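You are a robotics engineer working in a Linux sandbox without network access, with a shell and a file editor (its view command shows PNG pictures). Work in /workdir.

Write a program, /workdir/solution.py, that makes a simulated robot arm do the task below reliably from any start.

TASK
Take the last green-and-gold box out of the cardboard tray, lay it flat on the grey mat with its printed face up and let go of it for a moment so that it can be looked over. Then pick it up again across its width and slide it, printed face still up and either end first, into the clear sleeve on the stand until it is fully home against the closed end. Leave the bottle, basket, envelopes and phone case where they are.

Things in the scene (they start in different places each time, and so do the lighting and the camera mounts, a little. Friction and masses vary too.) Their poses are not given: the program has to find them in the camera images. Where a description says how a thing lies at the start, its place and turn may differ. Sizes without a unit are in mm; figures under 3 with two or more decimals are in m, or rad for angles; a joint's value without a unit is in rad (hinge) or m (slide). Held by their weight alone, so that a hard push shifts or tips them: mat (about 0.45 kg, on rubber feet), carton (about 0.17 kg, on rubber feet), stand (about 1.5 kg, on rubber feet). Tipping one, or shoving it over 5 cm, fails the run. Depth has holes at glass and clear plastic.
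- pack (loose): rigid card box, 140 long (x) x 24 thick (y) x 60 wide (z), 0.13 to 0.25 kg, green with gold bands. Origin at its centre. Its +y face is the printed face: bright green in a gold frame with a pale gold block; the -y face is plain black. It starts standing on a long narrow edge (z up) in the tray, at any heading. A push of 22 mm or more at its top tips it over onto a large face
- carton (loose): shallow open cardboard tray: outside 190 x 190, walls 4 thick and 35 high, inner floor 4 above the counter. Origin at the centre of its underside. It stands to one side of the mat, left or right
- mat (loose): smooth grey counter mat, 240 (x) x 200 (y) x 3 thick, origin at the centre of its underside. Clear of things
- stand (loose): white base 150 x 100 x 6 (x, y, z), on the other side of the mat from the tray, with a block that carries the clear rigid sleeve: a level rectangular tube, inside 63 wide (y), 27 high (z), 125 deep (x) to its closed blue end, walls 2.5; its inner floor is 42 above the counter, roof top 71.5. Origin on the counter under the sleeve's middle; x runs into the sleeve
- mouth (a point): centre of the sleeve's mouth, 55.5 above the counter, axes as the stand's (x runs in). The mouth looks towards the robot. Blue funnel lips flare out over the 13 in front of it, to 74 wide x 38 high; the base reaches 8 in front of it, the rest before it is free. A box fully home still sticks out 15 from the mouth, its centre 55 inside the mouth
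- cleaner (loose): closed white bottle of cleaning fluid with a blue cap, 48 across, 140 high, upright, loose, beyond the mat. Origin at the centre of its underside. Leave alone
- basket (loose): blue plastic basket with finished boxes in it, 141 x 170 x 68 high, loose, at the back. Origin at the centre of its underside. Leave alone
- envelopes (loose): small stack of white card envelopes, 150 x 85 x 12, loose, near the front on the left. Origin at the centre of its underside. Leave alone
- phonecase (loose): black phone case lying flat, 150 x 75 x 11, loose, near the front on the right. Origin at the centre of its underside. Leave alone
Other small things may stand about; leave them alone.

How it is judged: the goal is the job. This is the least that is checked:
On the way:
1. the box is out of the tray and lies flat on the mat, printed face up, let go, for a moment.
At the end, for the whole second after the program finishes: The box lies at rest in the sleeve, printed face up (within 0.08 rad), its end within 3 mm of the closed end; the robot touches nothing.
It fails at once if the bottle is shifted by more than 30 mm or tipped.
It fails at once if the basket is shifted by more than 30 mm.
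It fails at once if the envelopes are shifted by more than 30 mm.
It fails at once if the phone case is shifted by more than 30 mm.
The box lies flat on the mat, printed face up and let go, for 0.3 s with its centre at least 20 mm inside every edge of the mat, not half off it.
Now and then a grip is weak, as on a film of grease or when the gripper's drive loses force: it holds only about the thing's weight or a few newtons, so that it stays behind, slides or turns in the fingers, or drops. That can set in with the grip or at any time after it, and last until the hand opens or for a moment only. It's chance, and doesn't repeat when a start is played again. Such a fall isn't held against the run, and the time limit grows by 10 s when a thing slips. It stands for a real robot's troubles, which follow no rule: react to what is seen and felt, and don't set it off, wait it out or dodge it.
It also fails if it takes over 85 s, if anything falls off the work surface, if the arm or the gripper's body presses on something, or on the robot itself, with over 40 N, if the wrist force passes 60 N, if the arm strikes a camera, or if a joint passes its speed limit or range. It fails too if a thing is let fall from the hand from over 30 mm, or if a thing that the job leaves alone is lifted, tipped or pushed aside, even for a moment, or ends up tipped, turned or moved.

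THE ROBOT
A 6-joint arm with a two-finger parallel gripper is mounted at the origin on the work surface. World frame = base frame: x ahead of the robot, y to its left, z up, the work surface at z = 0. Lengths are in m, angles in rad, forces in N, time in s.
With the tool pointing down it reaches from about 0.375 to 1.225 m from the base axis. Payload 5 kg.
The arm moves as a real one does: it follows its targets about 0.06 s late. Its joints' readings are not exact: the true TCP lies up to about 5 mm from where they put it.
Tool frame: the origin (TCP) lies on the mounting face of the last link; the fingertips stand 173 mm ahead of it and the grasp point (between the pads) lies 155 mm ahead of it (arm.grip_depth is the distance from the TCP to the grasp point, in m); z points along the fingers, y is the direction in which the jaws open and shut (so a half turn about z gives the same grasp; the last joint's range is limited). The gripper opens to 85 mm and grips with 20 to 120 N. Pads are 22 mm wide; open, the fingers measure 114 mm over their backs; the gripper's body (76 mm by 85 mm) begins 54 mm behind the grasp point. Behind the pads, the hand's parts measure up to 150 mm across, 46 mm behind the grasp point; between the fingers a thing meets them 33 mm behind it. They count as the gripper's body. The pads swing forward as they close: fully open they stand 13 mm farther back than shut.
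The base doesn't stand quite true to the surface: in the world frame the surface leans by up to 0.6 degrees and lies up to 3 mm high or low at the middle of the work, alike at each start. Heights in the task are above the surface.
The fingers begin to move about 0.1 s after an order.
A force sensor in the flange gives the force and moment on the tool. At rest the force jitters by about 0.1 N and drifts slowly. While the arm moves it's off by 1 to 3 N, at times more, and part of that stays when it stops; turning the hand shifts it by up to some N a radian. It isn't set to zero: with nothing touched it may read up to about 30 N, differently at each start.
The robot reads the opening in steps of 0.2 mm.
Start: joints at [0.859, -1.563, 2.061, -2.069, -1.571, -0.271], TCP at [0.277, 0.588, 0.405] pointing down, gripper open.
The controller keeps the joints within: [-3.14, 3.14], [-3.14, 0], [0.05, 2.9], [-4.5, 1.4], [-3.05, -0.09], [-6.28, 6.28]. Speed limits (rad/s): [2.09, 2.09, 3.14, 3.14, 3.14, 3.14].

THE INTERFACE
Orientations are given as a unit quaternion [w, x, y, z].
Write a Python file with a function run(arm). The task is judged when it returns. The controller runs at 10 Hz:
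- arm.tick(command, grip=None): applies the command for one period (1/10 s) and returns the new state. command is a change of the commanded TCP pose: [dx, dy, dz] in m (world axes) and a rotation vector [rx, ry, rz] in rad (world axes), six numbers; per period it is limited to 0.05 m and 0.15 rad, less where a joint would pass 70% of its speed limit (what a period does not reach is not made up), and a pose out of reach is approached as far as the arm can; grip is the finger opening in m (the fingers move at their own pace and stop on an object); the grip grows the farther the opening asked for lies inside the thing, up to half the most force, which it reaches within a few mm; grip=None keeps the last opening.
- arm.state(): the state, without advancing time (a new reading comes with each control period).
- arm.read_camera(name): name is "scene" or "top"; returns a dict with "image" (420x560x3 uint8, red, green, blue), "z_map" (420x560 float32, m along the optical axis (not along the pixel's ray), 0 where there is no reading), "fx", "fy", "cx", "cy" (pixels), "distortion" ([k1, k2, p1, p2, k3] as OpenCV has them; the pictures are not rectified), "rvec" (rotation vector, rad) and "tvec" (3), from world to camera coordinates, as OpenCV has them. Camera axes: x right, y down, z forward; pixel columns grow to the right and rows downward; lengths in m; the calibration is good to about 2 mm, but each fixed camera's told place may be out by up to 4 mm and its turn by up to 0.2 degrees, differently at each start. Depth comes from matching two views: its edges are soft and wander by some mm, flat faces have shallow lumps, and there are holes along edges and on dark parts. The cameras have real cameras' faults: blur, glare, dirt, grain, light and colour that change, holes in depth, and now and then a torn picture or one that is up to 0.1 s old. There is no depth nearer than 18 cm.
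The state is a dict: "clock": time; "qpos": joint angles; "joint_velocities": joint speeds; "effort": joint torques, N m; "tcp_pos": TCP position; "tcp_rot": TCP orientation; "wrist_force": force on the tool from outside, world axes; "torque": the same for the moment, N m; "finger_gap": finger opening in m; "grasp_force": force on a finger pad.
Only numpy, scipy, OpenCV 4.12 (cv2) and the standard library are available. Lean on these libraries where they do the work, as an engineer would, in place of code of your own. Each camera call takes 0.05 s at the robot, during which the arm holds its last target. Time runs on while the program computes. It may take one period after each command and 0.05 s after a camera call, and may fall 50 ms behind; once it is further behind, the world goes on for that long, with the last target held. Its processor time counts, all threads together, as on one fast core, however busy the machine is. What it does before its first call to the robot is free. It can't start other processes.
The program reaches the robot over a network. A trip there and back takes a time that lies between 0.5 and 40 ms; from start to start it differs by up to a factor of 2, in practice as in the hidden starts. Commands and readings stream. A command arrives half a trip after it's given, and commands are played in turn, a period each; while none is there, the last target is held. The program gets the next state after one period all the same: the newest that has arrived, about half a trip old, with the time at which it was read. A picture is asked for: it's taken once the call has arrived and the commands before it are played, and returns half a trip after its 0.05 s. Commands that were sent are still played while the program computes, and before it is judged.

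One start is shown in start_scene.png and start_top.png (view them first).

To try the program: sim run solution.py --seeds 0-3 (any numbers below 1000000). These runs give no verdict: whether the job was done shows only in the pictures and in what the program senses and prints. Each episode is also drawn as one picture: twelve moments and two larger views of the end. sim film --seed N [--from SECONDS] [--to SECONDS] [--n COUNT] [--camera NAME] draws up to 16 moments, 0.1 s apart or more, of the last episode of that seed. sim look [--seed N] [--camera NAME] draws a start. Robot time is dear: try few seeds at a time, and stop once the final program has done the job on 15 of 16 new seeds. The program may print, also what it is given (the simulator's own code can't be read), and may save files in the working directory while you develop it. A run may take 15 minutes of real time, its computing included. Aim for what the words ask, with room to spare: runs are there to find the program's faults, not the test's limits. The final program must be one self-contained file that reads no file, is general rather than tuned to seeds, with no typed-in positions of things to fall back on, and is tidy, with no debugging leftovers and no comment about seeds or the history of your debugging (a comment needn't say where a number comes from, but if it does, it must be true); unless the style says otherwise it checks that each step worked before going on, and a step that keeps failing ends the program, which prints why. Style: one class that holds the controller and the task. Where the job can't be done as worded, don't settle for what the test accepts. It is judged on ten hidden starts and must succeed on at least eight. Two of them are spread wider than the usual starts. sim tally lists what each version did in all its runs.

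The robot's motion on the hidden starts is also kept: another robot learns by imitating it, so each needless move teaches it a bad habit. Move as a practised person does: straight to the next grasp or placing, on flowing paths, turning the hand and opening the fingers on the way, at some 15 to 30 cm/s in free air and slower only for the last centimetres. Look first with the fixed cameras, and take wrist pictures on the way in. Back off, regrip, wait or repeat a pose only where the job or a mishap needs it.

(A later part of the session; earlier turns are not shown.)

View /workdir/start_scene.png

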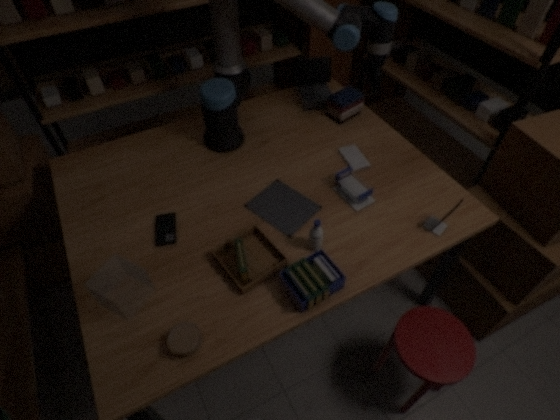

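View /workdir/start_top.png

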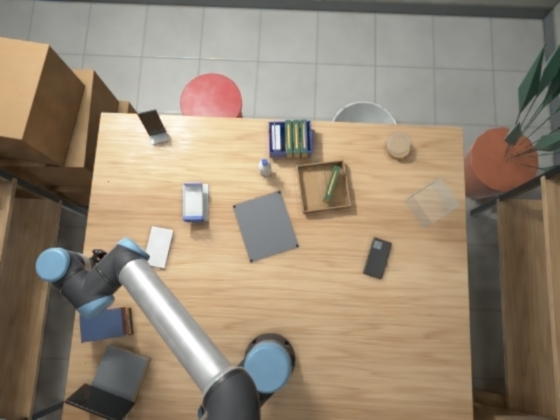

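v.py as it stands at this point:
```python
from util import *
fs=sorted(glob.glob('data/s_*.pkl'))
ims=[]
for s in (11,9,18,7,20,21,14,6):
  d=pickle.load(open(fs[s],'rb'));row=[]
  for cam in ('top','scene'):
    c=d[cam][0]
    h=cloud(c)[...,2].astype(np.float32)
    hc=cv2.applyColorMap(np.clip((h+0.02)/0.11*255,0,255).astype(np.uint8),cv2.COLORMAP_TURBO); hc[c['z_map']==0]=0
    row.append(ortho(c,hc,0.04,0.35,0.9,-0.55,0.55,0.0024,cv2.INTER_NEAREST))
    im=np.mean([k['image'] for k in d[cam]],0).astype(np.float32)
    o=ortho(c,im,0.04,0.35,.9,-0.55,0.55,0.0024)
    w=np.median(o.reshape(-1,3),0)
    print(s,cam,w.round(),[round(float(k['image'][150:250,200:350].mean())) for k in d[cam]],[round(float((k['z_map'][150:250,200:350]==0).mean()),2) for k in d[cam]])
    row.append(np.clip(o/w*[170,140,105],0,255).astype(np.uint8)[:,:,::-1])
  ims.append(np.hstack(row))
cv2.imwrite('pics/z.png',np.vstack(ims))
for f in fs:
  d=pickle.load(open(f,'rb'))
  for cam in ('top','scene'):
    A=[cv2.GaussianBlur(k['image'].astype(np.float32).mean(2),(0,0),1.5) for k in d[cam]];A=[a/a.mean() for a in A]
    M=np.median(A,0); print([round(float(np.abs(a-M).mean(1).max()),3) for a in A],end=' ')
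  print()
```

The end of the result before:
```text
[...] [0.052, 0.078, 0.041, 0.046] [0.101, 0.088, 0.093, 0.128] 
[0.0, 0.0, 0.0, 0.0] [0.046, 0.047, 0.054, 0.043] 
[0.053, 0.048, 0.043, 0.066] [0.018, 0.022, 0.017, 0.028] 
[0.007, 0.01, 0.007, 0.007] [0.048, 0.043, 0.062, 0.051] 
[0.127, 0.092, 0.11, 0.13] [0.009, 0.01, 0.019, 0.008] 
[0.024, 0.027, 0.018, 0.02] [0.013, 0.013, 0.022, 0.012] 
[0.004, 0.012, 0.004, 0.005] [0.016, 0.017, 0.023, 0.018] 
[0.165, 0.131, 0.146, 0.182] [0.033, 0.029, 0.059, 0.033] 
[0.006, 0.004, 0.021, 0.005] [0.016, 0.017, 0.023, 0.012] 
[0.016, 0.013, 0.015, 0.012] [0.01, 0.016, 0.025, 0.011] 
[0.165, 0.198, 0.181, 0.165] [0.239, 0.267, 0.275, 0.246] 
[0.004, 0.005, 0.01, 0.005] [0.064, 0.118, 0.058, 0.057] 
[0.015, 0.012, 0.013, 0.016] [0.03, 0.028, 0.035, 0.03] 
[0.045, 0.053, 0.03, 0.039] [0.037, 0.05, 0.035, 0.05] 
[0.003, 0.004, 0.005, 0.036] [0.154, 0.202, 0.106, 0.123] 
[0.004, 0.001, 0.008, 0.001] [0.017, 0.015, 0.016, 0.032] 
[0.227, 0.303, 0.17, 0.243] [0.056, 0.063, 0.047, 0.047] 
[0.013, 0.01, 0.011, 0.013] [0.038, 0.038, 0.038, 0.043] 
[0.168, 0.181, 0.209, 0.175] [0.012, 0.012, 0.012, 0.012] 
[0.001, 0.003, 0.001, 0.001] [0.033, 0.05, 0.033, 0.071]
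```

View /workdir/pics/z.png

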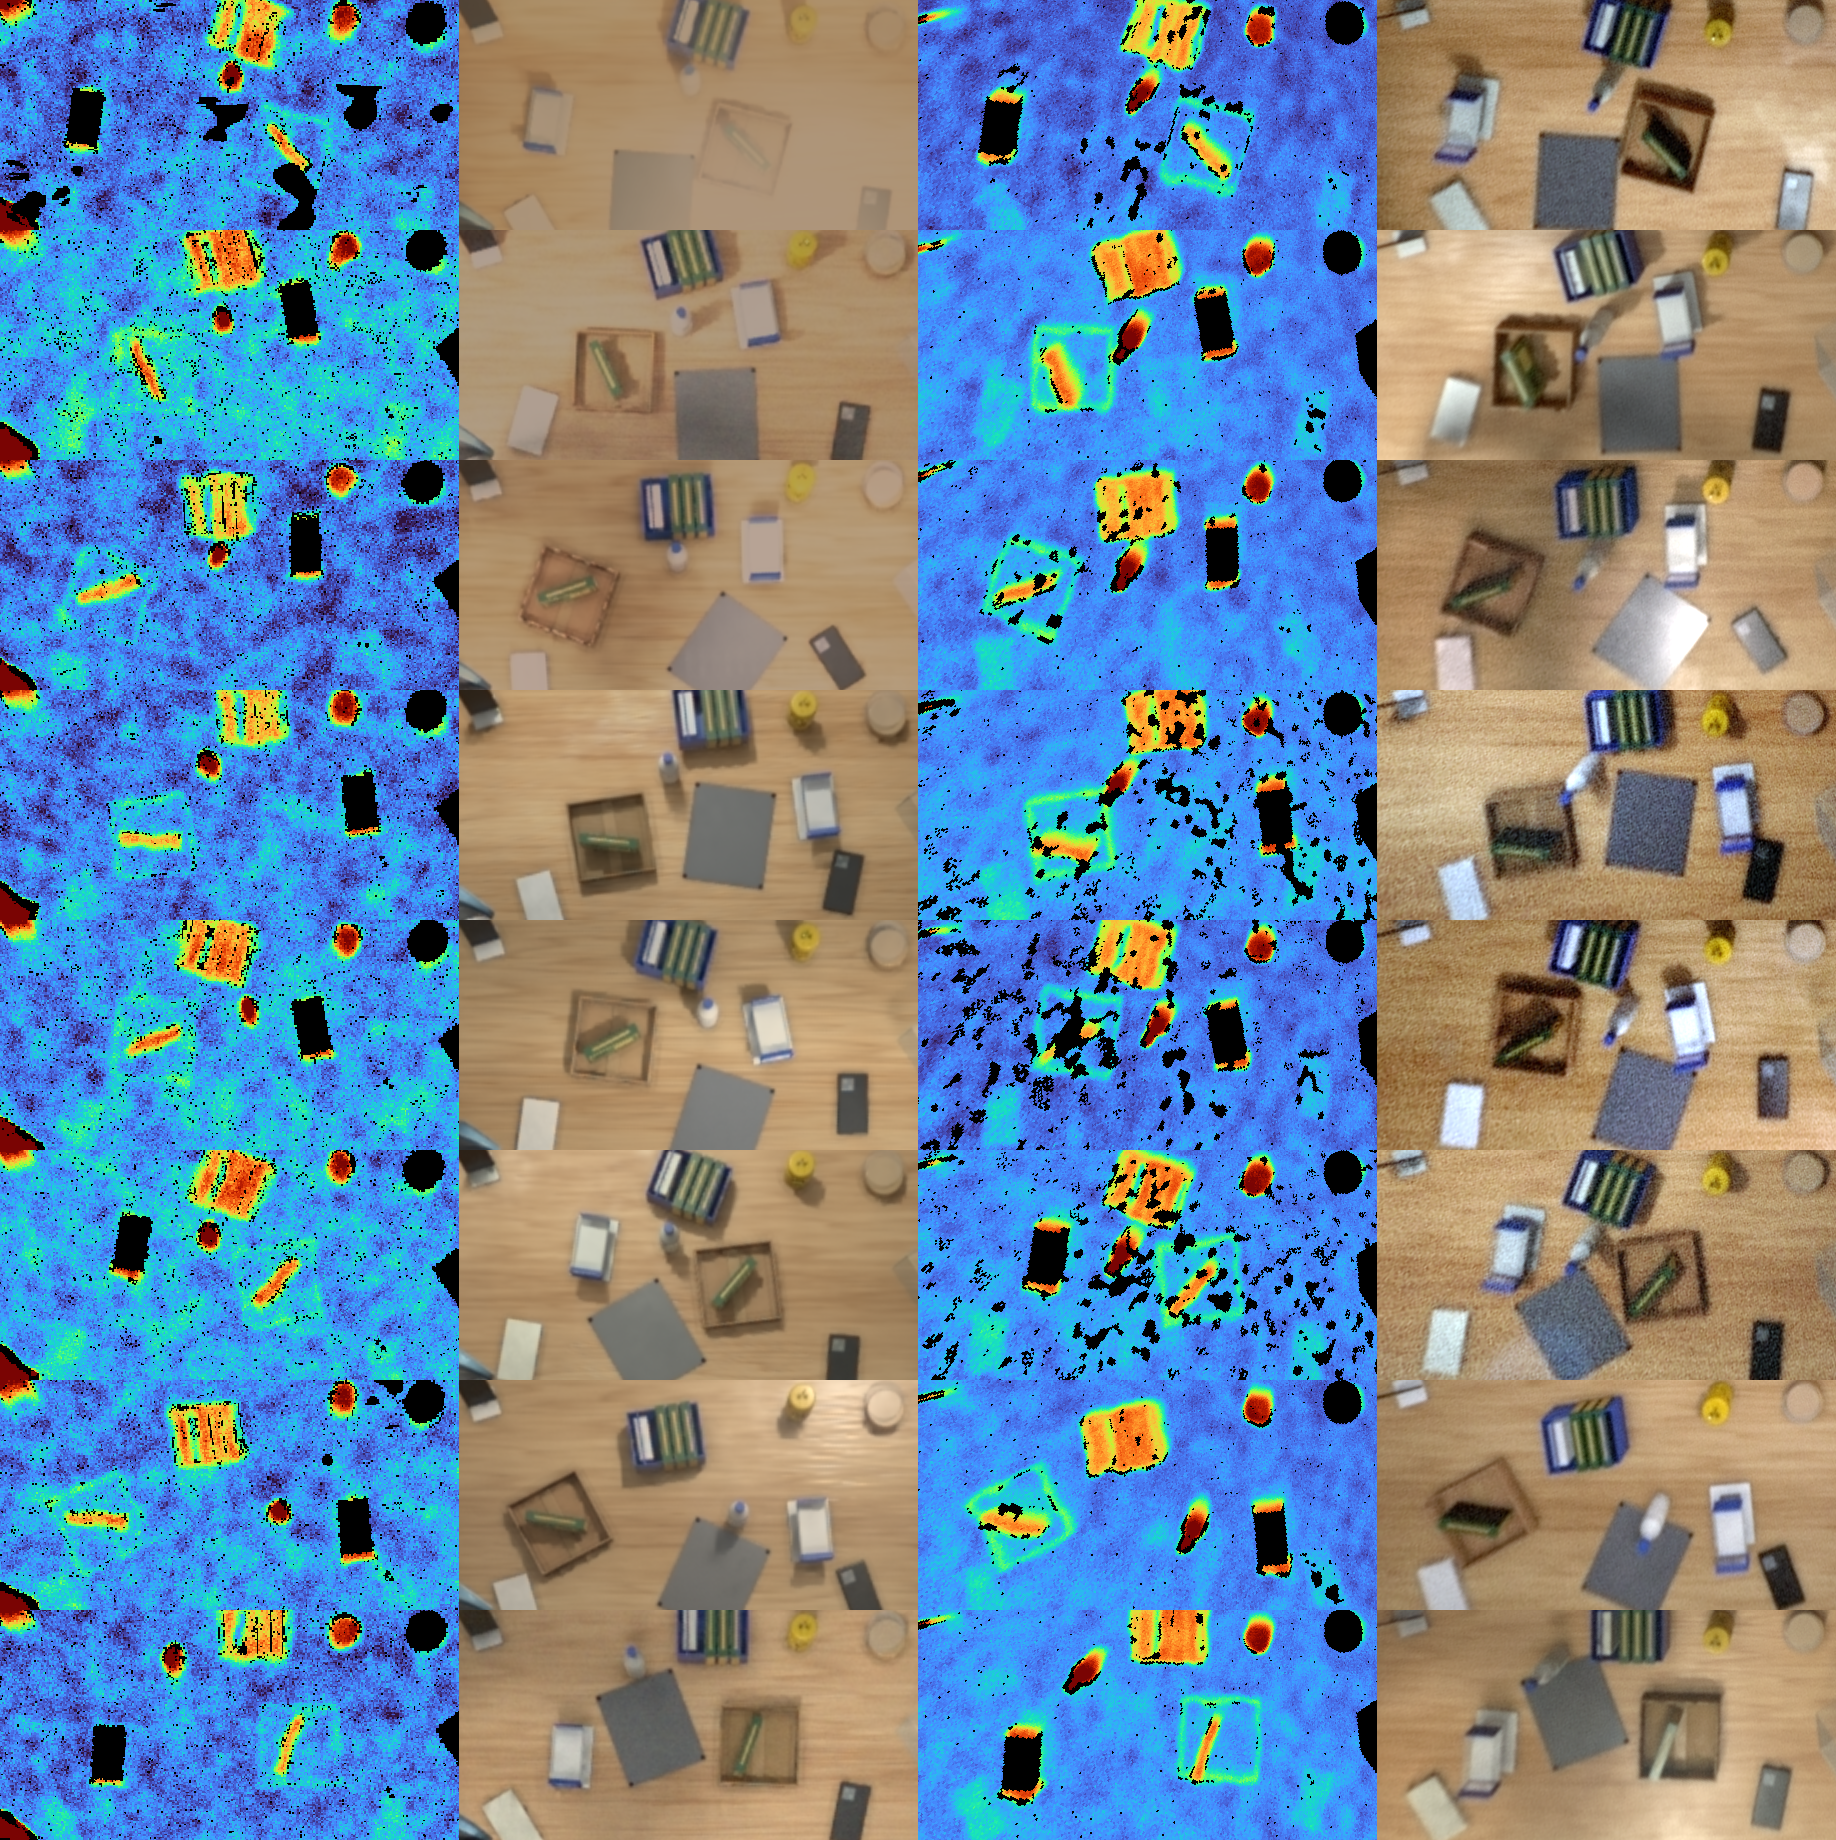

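```bash
cd /workdir; cat > p1_vision.py <<'E'
"""Lay the box from the tray on the mat, printed face up, then slide it home into the sleeve.

Things are found by matching their outlines on maps of the table made from both cameras, and
are then pinned down by fitting a drawing of their faces to the pictures.  A pose is a 4 x 4
matrix.  The hand's pose has the tool's axes and its origin at the shut fingertips.
"""
from types import SimpleNamespace

import cv2
import numpy as np
from scipy import ndimage
from scipy.interpolate import BSpline
from scipy.optimize import least_squares
from scipy.spatial import cKDTree
from scipy.spatial.transform import Rotation

cv2.setNumThreads(1)

X, Y, Z = np.eye(3)

# Sizes of the things, in m.
LENGTH, THICKNESS, WIDTH = BOX = np.array([0.140, 0.024, 0.060])
MAT = np.array([0.240, 0.200, 0.003])
TRAY, TRAY_WALL, TRAY_FLOOR = 0.190, 0.035, 0.004
MOUTH = np.array([-0.0625, 0.0, 0.0555])        # in the stand's frame
SLEEVE_DEPTH, LIPS = 0.125, 0.013

# The map of the table: rows run along x and columns along y.
CELL = 0.004
GRID = np.stack(np.meshgrid(np.arange(0.2, 1.1, CELL), np.arange(-0.7, 0.7, CELL),
                            indexing="ij"), axis=-1)
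WOOD = np.float32([1.0, 0.82, 0.62])            # pictures are balanced to give the table this colour
BLUR = 0.9                                      # of the pictures, in pixels
# Brightness counts for less than hue when faces are fitted, because shadows have edges too.
OPPONENT = np.float32([[0.25, 0.25, 0.25], [0.7, 0.0, -0.7], [-0.5, 1.0, -0.5]])


# ---------------------------------------------------------------------------- geometry

def pose(position=(0, 0, 0), turn=(0, 0, 0)):
    """A pose from a position and a rotation vector or matrix."""
    matrix = np.eye(4)
    matrix[:3, :3] = turn if np.ndim(turn) == 2 else Rotation.from_rotvec(turn).as_matrix()
    matrix[:3, 3] = position
    return matrix


def apply(frame, points):
    return np.asarray(points) @ frame[:3, :3].T + frame[:3, 3]


def moved(frame, shift=(0, 0, 0), turn=(0, 0, 0)):
    """The pose shifted, and turned about its own origin, in world axes."""
    return pose(frame[:3, 3] + shift, Rotation.from_rotvec(turn).as_matrix() @ frame[:3, :3])


def turn_between(start, end):
    return Rotation.from_matrix(end[:3, :3] @ start[:3, :3].T).as_rotvec()


def unit(vector):
    return vector / np.linalg.norm(vector)


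def quad(centre, u, v):
    """Corners of a face with half sides u and v, seen from the side that u x v points to."""
    return np.array([centre - u - v, centre + u - v, centre + u + v, centre - u + v])


def cuboid(size, centre=(0, 0, 0)):
    """Faces in the order +x, -x, +y, -y, +z, -z."""
    half = np.diag(size) / 2
    return [quad(centre + side * half[i], half[(i + 1) % 3], side * half[(i + 2) % 3])
            for i in range(3) for side in (1, -1)]


def box_model():
    stripes = [quad(side * WIDTH / 2 * Z, 0.050 * X, side * 0.003 * Y) for side in (1, -1)]
    blocks = [quad(side * THICKNESS / 2 * Y + end * 0.026 * X, 0.026 * X, -side * 0.016 * Z)
              for side in (1, -1) for end in (1, -1)]
    return [np.array(cuboid(BOX)), np.array(stripes + blocks)]


def stand_model():
    def rim(x, y, z):
        return MOUTH + np.array([[x, -y, -z], [x, y, -z], [x, y, z], [x, -y, z]])

    inner, outer = rim(0, 0.0325, 0.0145), rim(-LIPS, 0.038, 0.020)
    lips = [np.array([inner[i], outer[i], outer[i - 1], inner[i - 1]]) for i in range(4)]
    lips += [lip[::-1] for lip in lips]
    base = cuboid([0.150, 0.100, 0.006], [0.0045, 0, 0.003])
    block = cuboid([0.120, 0.062, 0.036], [0.0025, 0, 0.024])
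    tube = cuboid([SLEEVE_DEPTH, 0.068, 0.032], MOUTH[2] * Z)
    end = cuboid([0.003, 0.068, 0.032], MOUTH + (SLEEVE_DEPTH + 0.0015) * X)
    return [np.array(layer) for layer in (base[4:5], block, tube[2:5], end, lips[:4], lips[4:])]


# A model is a list of layers of faces; each layer hides those before it.
BOX_MODEL = box_model()
STAND_MODEL = stand_model()
MAT_MODEL = [np.array([quad(MAT[2] * Z, MAT[0] / 2 * X, MAT[1] / 2 * Y)])]


# ---------------------------------------------------------------------------- cameras

def make_camera(frame):
    """Calibration and viewing rays.  'shift' is added to what the camera sees."""
    matrix = np.array([[frame["fx"], 0, frame["cx"]], [0, frame["fy"], frame["cy"]], [0, 0, 1]])
    rotation = Rotation.from_rotvec(frame["rvec"]).as_matrix()
    rows, columns = frame["z_map"].shape
    pixels = np.float32(np.dstack(np.meshgrid(range(columns), range(rows))))
    flat = cv2.undistortPoints(pixels.reshape(-1, 1, 2), matrix, np.asarray(frame["distortion"]))
    rays = cv2.convertPointsToHomogeneous(flat).reshape(rows, columns, 3) @ np.float32(rotation)
    return SimpleNamespace(matrix=matrix, distortion=np.asarray(frame["distortion"]), rays=rays,
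                           rotation=rotation, origin=-rotation.T @ frame["tvec"],
                           shift=np.zeros(3), white=None, table=None)


def project(camera, points):
    local = (points - camera.shift - camera.origin) @ camera.rotation.T
    flat = local[..., :2] / local[..., 2:]
    k1, k2, _, _, k3 = camera.distortion
    r2 = (flat ** 2).sum(-1, keepdims=True)
    flat = flat * (1 + r2 * (k1 + r2 * (k2 + r2 * k3)))
    return np.float32(flat * np.diag(camera.matrix)[:2] + camera.matrix[:2, 2])


def on_map(camera, picture, height):
    """The picture laid on the map, true for things at the given height."""
    pixels = project(camera, np.dstack([GRID, np.full(GRID.shape[:2], height)]))
    return cv2.remap(np.float32(picture), pixels, None, cv2.INTER_LINEAR)


def make_view(camera, frames):
    """Merge pictures of a still scene: colour, and the point seen in each pixel (nan in holes)."""
    images = np.array([frame["image"] for frame in frames])
    depths = np.array([frame["z_map"] for frame in frames])
    count = (depths > 0).sum(0, dtype=np.float32)
    depth = depths.sum(0) / np.where(count > 0, count, np.float32(np.nan))
    points = camera.rays * depth[..., None] + np.float32(camera.origin + camera.shift)
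    if camera.table is None:
        x, y, z = np.moveaxis(points, -1, 0)
        camera.table = np.flatnonzero((abs(z) < 0.025) & (x > 0.25) & (abs(y) < 0.6))[::7]
    points[..., 2] -= np.nanmedian(points[..., 2].ravel()[camera.table])
    gain = WOOD / np.median(images.reshape(len(frames), -1, 3)[:, camera.table].mean(0), axis=0)
    return SimpleNamespace(camera=camera, images=images, gain=np.float32(gain), points=points)


def colours(view):
    return view.images.mean(0, dtype=np.float32) * view.gain


def hue_map(view, height):
    """How much greener, bluer and greyer than the table each cell is."""
    red, green, blue = cv2.split(cv2.GaussianBlur(on_map(view.camera, colours(view), height),
                                                  (0, 0), 0.8))
    total = (red + green + blue) / 3 + 0.1
    return SimpleNamespace(green=np.clip((green - np.maximum(red, blue)) / total * 5 + 0.5, 0, 1),
                           blue=np.clip((blue - np.maximum(red, green)) / total * 4 - 0.5, 0, 1),
                           grey=np.clip((blue - red) / total * 3 + 1.1, 0, 1))


def height_map(views):
    """The height of each cell, averaged over the cameras that see it."""
    total, count = np.zeros((2, *GRID.shape[:2]), np.float32)
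    for view in views:
        points = view.points[(view.points[..., 2] > -0.05) & (view.points[..., 2] < 0.25)]
        cells = np.rint((points[:, :2] - GRID[0, 0]) / CELL).astype(int)
        inside = ((cells >= 0) & (cells < total.shape)).all(1)
        tops = np.full(total.shape, -1, np.float32)
        np.maximum.at(tops, tuple(cells[inside].T), points[inside, 2])
        total += np.where(tops > -1, tops, 0)
        count += tops > -1
    nearby = cv2.blur(total, (3, 3)) / np.maximum(cv2.blur(count, (3, 3)), 1e-3)
    return np.where(count > 0, total / np.maximum(count, 1), nearby)


# ---------------------------------------------------------------------------- finding things

def match(terms, headings, near=None, reach=0.0):
    """Best place and heading of a template on the map, as (score, pose on the table).

    A term is (map, [(weight, length, width, offset along), ...]); it scores the weighted sum
    of the map's means over those rectangles.
    """
    rectangles = np.array([r for _, shapes in terms for r in shapes])
    radius = int(np.hypot(rectangles[:, 1] / 2 + abs(rectangles[:, 3]),
                          rectangles[:, 2] / 2).max() / CELL) + 1
    rows, columns = np.mgrid[-radius:radius + 1, -radius:radius + 1] * np.float32(CELL)
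    allowed = np.ones(GRID.shape[:2], bool)
    window = np.s_[:, :]
    if near is not None:
        allowed = np.linalg.norm(GRID - near[:2], axis=-1) < reach
        window = tuple(slice(max(cells.min() - radius, 0), cells.max() + radius)
                       for cells in np.nonzero(allowed))
    best = (-np.inf, None)
    for heading in headings:
        along = rows * np.cos(heading) + columns * np.sin(heading)
        across = columns * np.cos(heading) - rows * np.sin(heading)
        score = np.where(allowed[window], 0, -np.inf)
        for evidence, shapes in terms:
            kernel = 0
            for weight, length, width, offset in shapes:
                inside = (np.clip((length / 2 - abs(along - offset)) / CELL + 0.5, 0, 1)
                          * np.clip((width / 2 - abs(across)) / CELL + 0.5, 0, 1))
                kernel = kernel + weight * inside / inside.sum()
            score += cv2.filter2D(np.float32(evidence[window]), -1, np.float32(kernel),
                                  borderType=cv2.BORDER_CONSTANT)
        cell = np.unravel_index(score.argmax(), score.shape)
        if score[cell] > best[0]:
            best = (score[cell], pose([*GRID[window][cell], 0], heading * Z))
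    return best


def island(length, width, margin):
    """Template that scores a rectangle's mean less the mean of a margin around it."""
    inner, outer = length * width, (length + 2 * margin) * (width + 2 * margin)
    return [(outer / (outer - inner), length, width, 0),
            (-outer / (outer - inner), length + 2 * margin, width + 2 * margin, 0)]


def draw(camera, model, frame, pixels):
    """The share of each pixel that each face of the model fills: (faces, pixels)."""
    corners = project(camera, apply(frame, np.concatenate(model)))
    edges = np.roll(corners, -1, axis=1) - corners
    facing = (edges[:, 0, 0] * edges[:, 1, 1] < edges[:, 0, 1] * edges[:, 1, 0])
    corners, edges = corners[facing], edges[facing]
    normals = edges[..., ::-1] * np.float32([1, -1]) * (0.8 / BLUR)
    normals /= np.linalg.norm(edges, axis=-1, keepdims=True) + 1e-6
    steps = np.tanh(normals @ pixels.T - (normals * corners).sum(-1, keepdims=True)) / 2
    shares = np.zeros((len(facing), len(pixels)), np.float32)
    shares[facing] = (np.maximum(steps[:, 0] + steps[:, 2], 0)
                      * np.maximum(steps[:, 1] + steps[:, 3], 0))
    first = 0
    for layer in model:
        shares[:first] *= np.maximum(1 - shares[first:first + len(layer)].sum(0), 0)
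        first += len(layer)
    return shares


def make_patch(view, model, frame, margin, hidden=None):
    """The pixels on and around a model, less those that something else hides."""
    corners = project(view.camera, apply(frame, np.concatenate(model))).reshape(-1, 2)
    mask = np.zeros(view.points.shape[:2], np.uint8)
    outline = np.int32(np.rint(cv2.convexHull(corners)))
    if len(corners) > 4:
        cv2.fillConvexPoly(mask, outline, 1)
    cv2.polylines(mask, [outline], True, 1, 2 * margin)
    for centre, radius in hidden if hidden is not None else ():
        size = radius * view.camera.matrix[0, 0] / np.linalg.norm(centre - view.camera.origin)
        cv2.circle(mask, np.int32(np.rint(project(view.camera, centre))).tolist(), round(size), 0, -1)
    rows, columns = np.nonzero(mask)
    top = apply(frame, np.concatenate(model))[..., 2].max()
    clear = ~(view.points[rows, columns, 2] > top + 0.03)
    rows, columns = rows[clear], columns[clear]
    if len(rows) < 150:
        return None
    samples = np.float32(view.images[:, rows, columns])
    samples *= samples.mean() / samples.mean((1, 2), keepdims=True)
    samples = np.median(samples, axis=0) * view.gain
    pixels = np.float32(np.c_[columns, rows])
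    spread = (pixels - pixels.min(0)) / np.maximum(np.ptp(pixels, axis=0), 1) * 3
    hats = np.maximum(1 - abs(spread.T[:, None] - np.arange(4, dtype=np.float32)[:, None]), 0)
    return SimpleNamespace(camera=view.camera, pixels=pixels, values=samples @ OPPONENT.T,
                           ground=(hats[0][:, None] * hats[1]).reshape(16, -1),
                           weights=np.ones(len(rows), np.float32))


def paint(patch, model, frame):
    """Give the faces and a smooth background the colours that best explain the patch.

    Returns the misfit of each pixel, and the colour and area of each face.
    """
    shares = draw(patch.camera, model, frame, patch.pixels)
    basis = np.vstack([shares, patch.ground * np.maximum(1 - shares.sum(0), 0)]) * patch.weights
    values = (patch.values - patch.values.mean(0)) * patch.weights[:, None]
    colour = np.linalg.solve(basis @ basis.T + 0.02 * np.eye(len(basis)), basis @ values)
    misfit = values - basis.T @ np.float32(colour)
    colour = (colour[:len(shares)] + patch.values.mean(0)) @ np.linalg.inv(OPPONENT.T)
    return misfit, colour, shares.sum(1)


def fit(views, model, frame, freedoms, hidden=None, margins=(5, 4)):
    """Refine a pose along the given freedoms, each a shift and a turn (6 numbers, world axes)."""
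    freedoms = np.asarray(freedoms) * [0.001, 0.001, 0.001, 0.015, 0.015, 0.015]
    for margin in margins:
        patches = [make_patch(view, model, frame, margin, hidden) for view in views]
        patches = [patch for patch in patches if patch]
        if not patches:
            return None
        for patch in patches:
            error = np.linalg.norm(paint(patch, model, frame)[0], axis=1)
            patch.scale = np.sqrt(np.mean(error ** 2)) + 0.01
            patch.weights = 1 / np.sqrt(1 + (error / (2 * patch.scale)) ** 2)

        def varied(amounts, start=frame):
            return moved(start, *np.split((amounts - 100) @ freedoms, 2))

        def misfit(amounts):
            trial = varied(amounts)
            return np.concatenate([paint(p, model, trial)[0].ravel() / p.scale for p in patches])

        # The amounts count from 100, so that the solver's relative steps are of a useful size.
        frame = varied(least_squares(misfit, np.full(len(freedoms), 100.0), method="lm", x_scale=1.0,
                                     diff_step=1e-3, xtol=1e-3, ftol=1e-3,
                                     max_nfev=6 * (len(freedoms) + 1)).x)
    return SimpleNamespace(pose=frame, patches=patches)


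ON_TABLE = [[*X, 0, 0, 0], [*Y, 0, 0, 0], [0, 0, 0, *Z]]
E
cat > t1.py <<'E'
import time,pickle,glob,sys
exec(open('p1_vision.py').read())
def show(p,model,frame,size=64,zoom=4):
    w=p.weights;p.weights=np.ones_like(w);m=paint(p,model,frame)[0];p.weights=w
    inv=np.linalg.inv(OPPONENT.T);c=p.pixels.mean(0).astype(int)-size//2;q=np.clip(p.pixels.astype(int)-c,0,size-1)
    out=[]
    for v in (p.values,p.values-m):
        im=np.zeros((size,size,3));im[q[:,1],q[:,0]]=v@inv
        out.append(cv2.resize(np.clip(im*170,0,255).astype(np.uint8)[:,:,::-1],None,fx=zoom,fy=zoom,interpolation=cv2.INTER_NEAREST))
    return np.hstack(out)
def hd(T): return np.degrees(np.arctan2(T[1,0],T[0,0]))
def desc(T): return '(%.1f %.1f %.1f)'%(T[0,3]*1e3,T[1,3]*1e3,hd(T))
def df(A,B): 
    d=np.linalg.inv(A)@B; return '[%5.1f %5.1f %5.1f]'%(d[0,3]*1e3,d[1,3]*1e3,hd(d))
if __name__=='__main__':
  S=[];B=[]
  for f in sorted(glob.glob('data/s_*.pkl')):
    d=pickle.load(open(f,'rb'));t=[time.process_time()]
    views=[make_view(make_camera(d[n][0]),d[n]) for n in ('top','scene')];t.append(time.process_time())
    H=height_map(views)
    grey=np.mean([hue_map(v,0).grey*(on_map(v.camera,~(abs(v.points[...,2])>.025),0)) for v in views],0);t.append(time.process_time())
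    sm,mat=match([(grey,island(*MAT[:2],.016))],np.arange(0,np.pi,np.pi/24));t.append(time.process_time())
    ms=[fit([v],MAT_MODEL,mat,ON_TABLE,margins=(7,4)).pose for v in views]
    mid=(ms[0][:3,3]+ms[1][:3,3])/2
    for v,m in zip(views,ms): v.camera.shift=mid-m[:3,3]
    t.append(time.process_time())
    hole=np.minimum(*[on_map(v.camera,np.isnan(v.points[...,2]),.06) for v in views])
    blue=np.mean([hue_map(v,.068).blue for v in views],0)
    ss,st=match([(hole,island(.11,.066,.016)),(blue,[(.5,.014,.07,-.069),(.5,.014,.07,.064),(-1,.1,.06,0)])],np.radians(np.arange(-80,81,8)));t.append(time.process_time())
    st2=fit(views,STAND_MODEL,st,ON_TABLE);t.append(time.process_time())
    each=[fit([v],STAND_MODEL,st2.pose,ON_TABLE).pose for v in views];t.append(time.process_time())
    green=np.mean([hue_map(v,.064).green for v in views],0)
    sb,b=match([(np.clip(H/.055,0,1)-np.clip((H-.08)/.02,0,1)+green*.5,island(LENGTH,THICKNESS,.024))],np.arange(0,np.pi,np.pi/24));t.append(time.process_time())
    b=moved(b,.034*Z);b2=fit(views,BOX_MODEL,b,ON_TABLE);t.append(time.process_time())
    be=[fit([v],BOX_MODEL,b2.pose,ON_TABLE).pose for v in views]
    print(f[7:10],'mat %.2f'%sm,desc(ms[0]),df(ms[0],ms[1]),'st %.2f'%ss,desc(st2.pose),df(st,st2.pose),df(*each),'box %.2f'%sb,df(b,b2.pose),df(*be))
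    S.append(np.hstack([show(p,STAND_MODEL,st2.pose,zoom=3) for p in st2.patches]));B.append(np.hstack([show(p,BOX_MODEL,b2.pose,zoom=3) for p in b2.patches]))
  print(np.diff(t).round(3))
  for n,L in (('S',S),('B',B)): cv2.imwrite(f'pics/{n}.png',np.vstack([np.hstack(L[i:i+2]) for i in range(0,16,2)]))
E
export OPENBLAS_NUM_THREADS=1; python3 t1.py; python3 -c "import scipy,numpy;print(scipy.__version__,numpy.__version__)"
```

View /workdir/pics/S.png

View /workdir/pics/B.png

```text
000 mat 0.65 (571.6 74.6 174.6) [ 12.0   3.8  -1.3] st 0.81 (586.6 275.4 5.0) [  2.5  -1.0  -3.0] [  3.1   2.7  -0.6] box 0.86 [  3.6  -0.4  -2.6] [ -0.8  -5.0   0.3]
001 mat 0.74 (526.4 -101.9 165.6) [-13.5  10.4   0.2] st 1.26 (523.2 -308.5 -1.8) [ -0.8  -0.5  -1.8] [ -0.7  -0.7  -0.7] box 0.82 [ -4.9  -2.1  -1.2] [  5.2  -0.4  -0.3]
002 mat 0.81 (481.6 51.9 11.2) [ -2.4   3.5   0.2] st 0.94 (635.5 290.2 -11.0) [  3.7  -1.3  -3.0] [ -2.0   0.9  -0.3] box 0.90 [  3.3  -0.1   0.9] [  3.9  -1.4   0.1]
003 mat 0.81 (496.7 -84.6 -0.4) [  5.1   0.7  -0.0] st 1.10 (552.2 -317.5 -8.4) [ -0.2   2.5  -0.4] [ -0.9  -1.2  -1.5] box 0.63 [ -0.1   0.3   0.7] [ -3.0   1.3  -0.7]
004 mat 0.77 (437.8 -89.4 161.4) [  1.8   5.4   0.3] st 1.00 (606.2 144.2 -7.9) [ -1.2  -4.0   0.1] [ -1.0   3.4   0.6] box 0.87 [ -0.7   1.5  -1.3] [  0.7   0.4   1.1]
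005 mat 0.77 (442.9 -40.2 8.3) [  2.0  -6.5   0.4] st 1.21 (652.5 -217.3 -10.4) [  0.2   2.8  -2.4] [  0.6  -2.2  -0.9] box 0.75 [ -3.7  -1.9  -1.2] [  0.3   2.0   0.1]
006 mat 0.79 (627.0 93.6 20.7) [  6.9  -2.3   0.1] st 0.93 (553.7 286.7 -4.4) [  1.7  -1.3  -4.4] [ -3.2   1.5  -0.2] box 0.84 [ -3.1   0.9   2.9] [  4.7   1.8   0.3]
007 mat 0.76 (558.2 -99.1 172.0) [  3.8  -3.4  -0.2] st 1.33 (619.8 -308.6 7.0) [ -0.2  -0.6  -1.0] [ -0.9  -4.4   0.0] box 0.90 [ -1.2   2.9   1.5] [ -0.5   0.8  -0.1]
008 mat 0.83 (446.1 63.7 24.9) [ 10.8  -6.5  -0.1] st 1.05 (585.7 312.6 -3.6) [  1.7  -3.4  -3.6] [ -2.1   2.1  -0.3] box 0.94 [  0.9  -0.3   0.5] [  1.2   3.0   0.9]
009 mat 0.72 (454.7 -68.2 2.2) [ -2.5   0.7   0.2] st 1.07 (698.2 -163.6 9.8) [  2.3   0.1   1.8] [ -1.2  -2.4  -1.1] box 0.79 [ -1.6  -0.8   2.1] [ -1.1   3.5  -0.3]
010 mat 0.66 (425.0 27.1 162.9) [ -4.0  -2.9  -0.5] st 0.98 (638.7 235.1 7.4) [  2.6  -1.3  -0.6] [  1.9  -0.2  -0.3] box 0.89 [  0.1   1.1  -0.8] [  3.7   0.2  -0.7]
011 mat 0.47 (426.2 93.2 -3.8) [  4.1  -4.9  -0.1] st 1.04 (613.6 338.0 -8.4) [  1.8  -1.7  -0.4] [ -0.1   3.2  -0.8] box 0.84 [ -1.6   1.0  -1.1] [  3.4   0.7  -1.3]
012 mat 0.76 (451.1 -76.8 2.8) [  9.0  -6.6   0.2] st 1.05 (682.5 -203.4 -8.4) [  3.0  -3.0  -0.4] [ -1.5  -1.3   1.0] box 0.71 [ -0.6  -2.9   1.4] [ -4.2   0.7   1.6]
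013 mat 0.79 (614.5 100.6 2.5) [ -4.6  -5.6  -0.3] st 1.16 (649.4 -156.4 -11.3) [  1.5  -0.2  -3.3] [ -2.5  -2.5  -0.8] box 0.69 [ -2.4  -1.5  -3.5] [ -2.3   0.9  -0.2]
014 mat 0.76 (429.7 -60.0 155.8) [ -5.4  -0.7  -0.1] st 1.25 (543.6 -298.0 5.6) [ -0.7  -1.9  -2.4] [  1.4  -2.3  -1.4] box 0.77 [ -1.4   1.2  -1.3] [  0.8   2.7   0.2]
015 mat 0.73 (433.4 3.6 -3.1) [  8.0  -2.7  -0.1] st 1.41 (699.3 -147.6 -2.6) [ -0.7  -3.6  -2.6] [ -1.7   1.7  -0.8] box 0.77 [  1.9  -1.2   0.6] [ -2.5   0.9  -0.3]
016 mat 0.78 (445.9 105.4 26.1) [ 13.6  -1.1  -0.1] st 1.05 (649.1 -172.6 8.2) [  1.0  -0.7   0.2] [ -0.5  -1.6   0.3] box 0.68 [ -0.6  -1.3   3.5] [ -0.9   2.2   0.3]
017 mat 0.78 (465.1 40.1 5.5) [ 12.0 -10.3   0.2] st 1.01 (680.5 223.6 2.5) [  0.5  -0.4   2.5] [ -0.5  -0.2  -0.4] box 0.88 [  1.8   1.0  -3.2] [  2.0   0.9  -0.5]
018 mat 0.56 (441.0 -93.6 144.5) [ -9.4   5.6   0.8] st 1.05 (691.0 -182.6 1.7) [ -1.0   1.4   1.7] [  3.3   3.9   0.0] box 0.74 [ -2.2   1.9  -3.0] [  4.3  -5.9   1.4]
019 mat 0.78 (492.8 8.9 0.7) [ -8.2  -2.9   0.1] st 1.06 (651.8 -210.1 1.0) [ -0.2  -2.1   1.0] [ -0.5  -1.3   0.1] box 0.81 [  0.3   2.6  -2.7] [  0.5   0.2   0.0]
020 mat 0.79 (417.9 -79.3 161.6) [ -7.7  -3.4  -0.1] st 1.20 (641.3 -196.0 11.6) [  1.3  -0.1   3.6] [ -2.8  -1.8  -0.0] box 0.84 [  2.1   1.6  -1.9] [ -0.8   1.0   2.0]
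021 mat 0.72 (448.7 102.2 30.5) [ -5.0  -2.2   0.1] st 1.23 (665.4 227.2 -9.4) [  1.5  -0.6  -1.4] [ -0.1  -0.2   0.0] box 0.92 [ -1.4  -2.4  -2.5] [ -0.5   0.7  -0.5]
022 mat 0.73 (521.6 14.7 1.3) [ -0.5   3.3   0.3] st 1.21 (565.9 -195.9 7.2) [ -2.1   0.4  -0.8] [  1.8  -5.5  -1.1] box 0.73 [ -3.5  -0.7   5.7] [  0.1   1.3   0.7]
023 mat 0.80 (491.1 49.8 3.1) [  3.4  -0.5   0.4] st 1.38 (640.4 319.0 -6.6) [  0.5  -0.9   1.4] [ -1.6   3.0   0.4] box 0.78 [ -5.1   3.4   2.4] [ -0.6   1.9   0.6]
[0.057 0.063 0.104 0.048 0.299 0.068 0.071 0.141 0.05 ]
1.16.1 2.3.5
```

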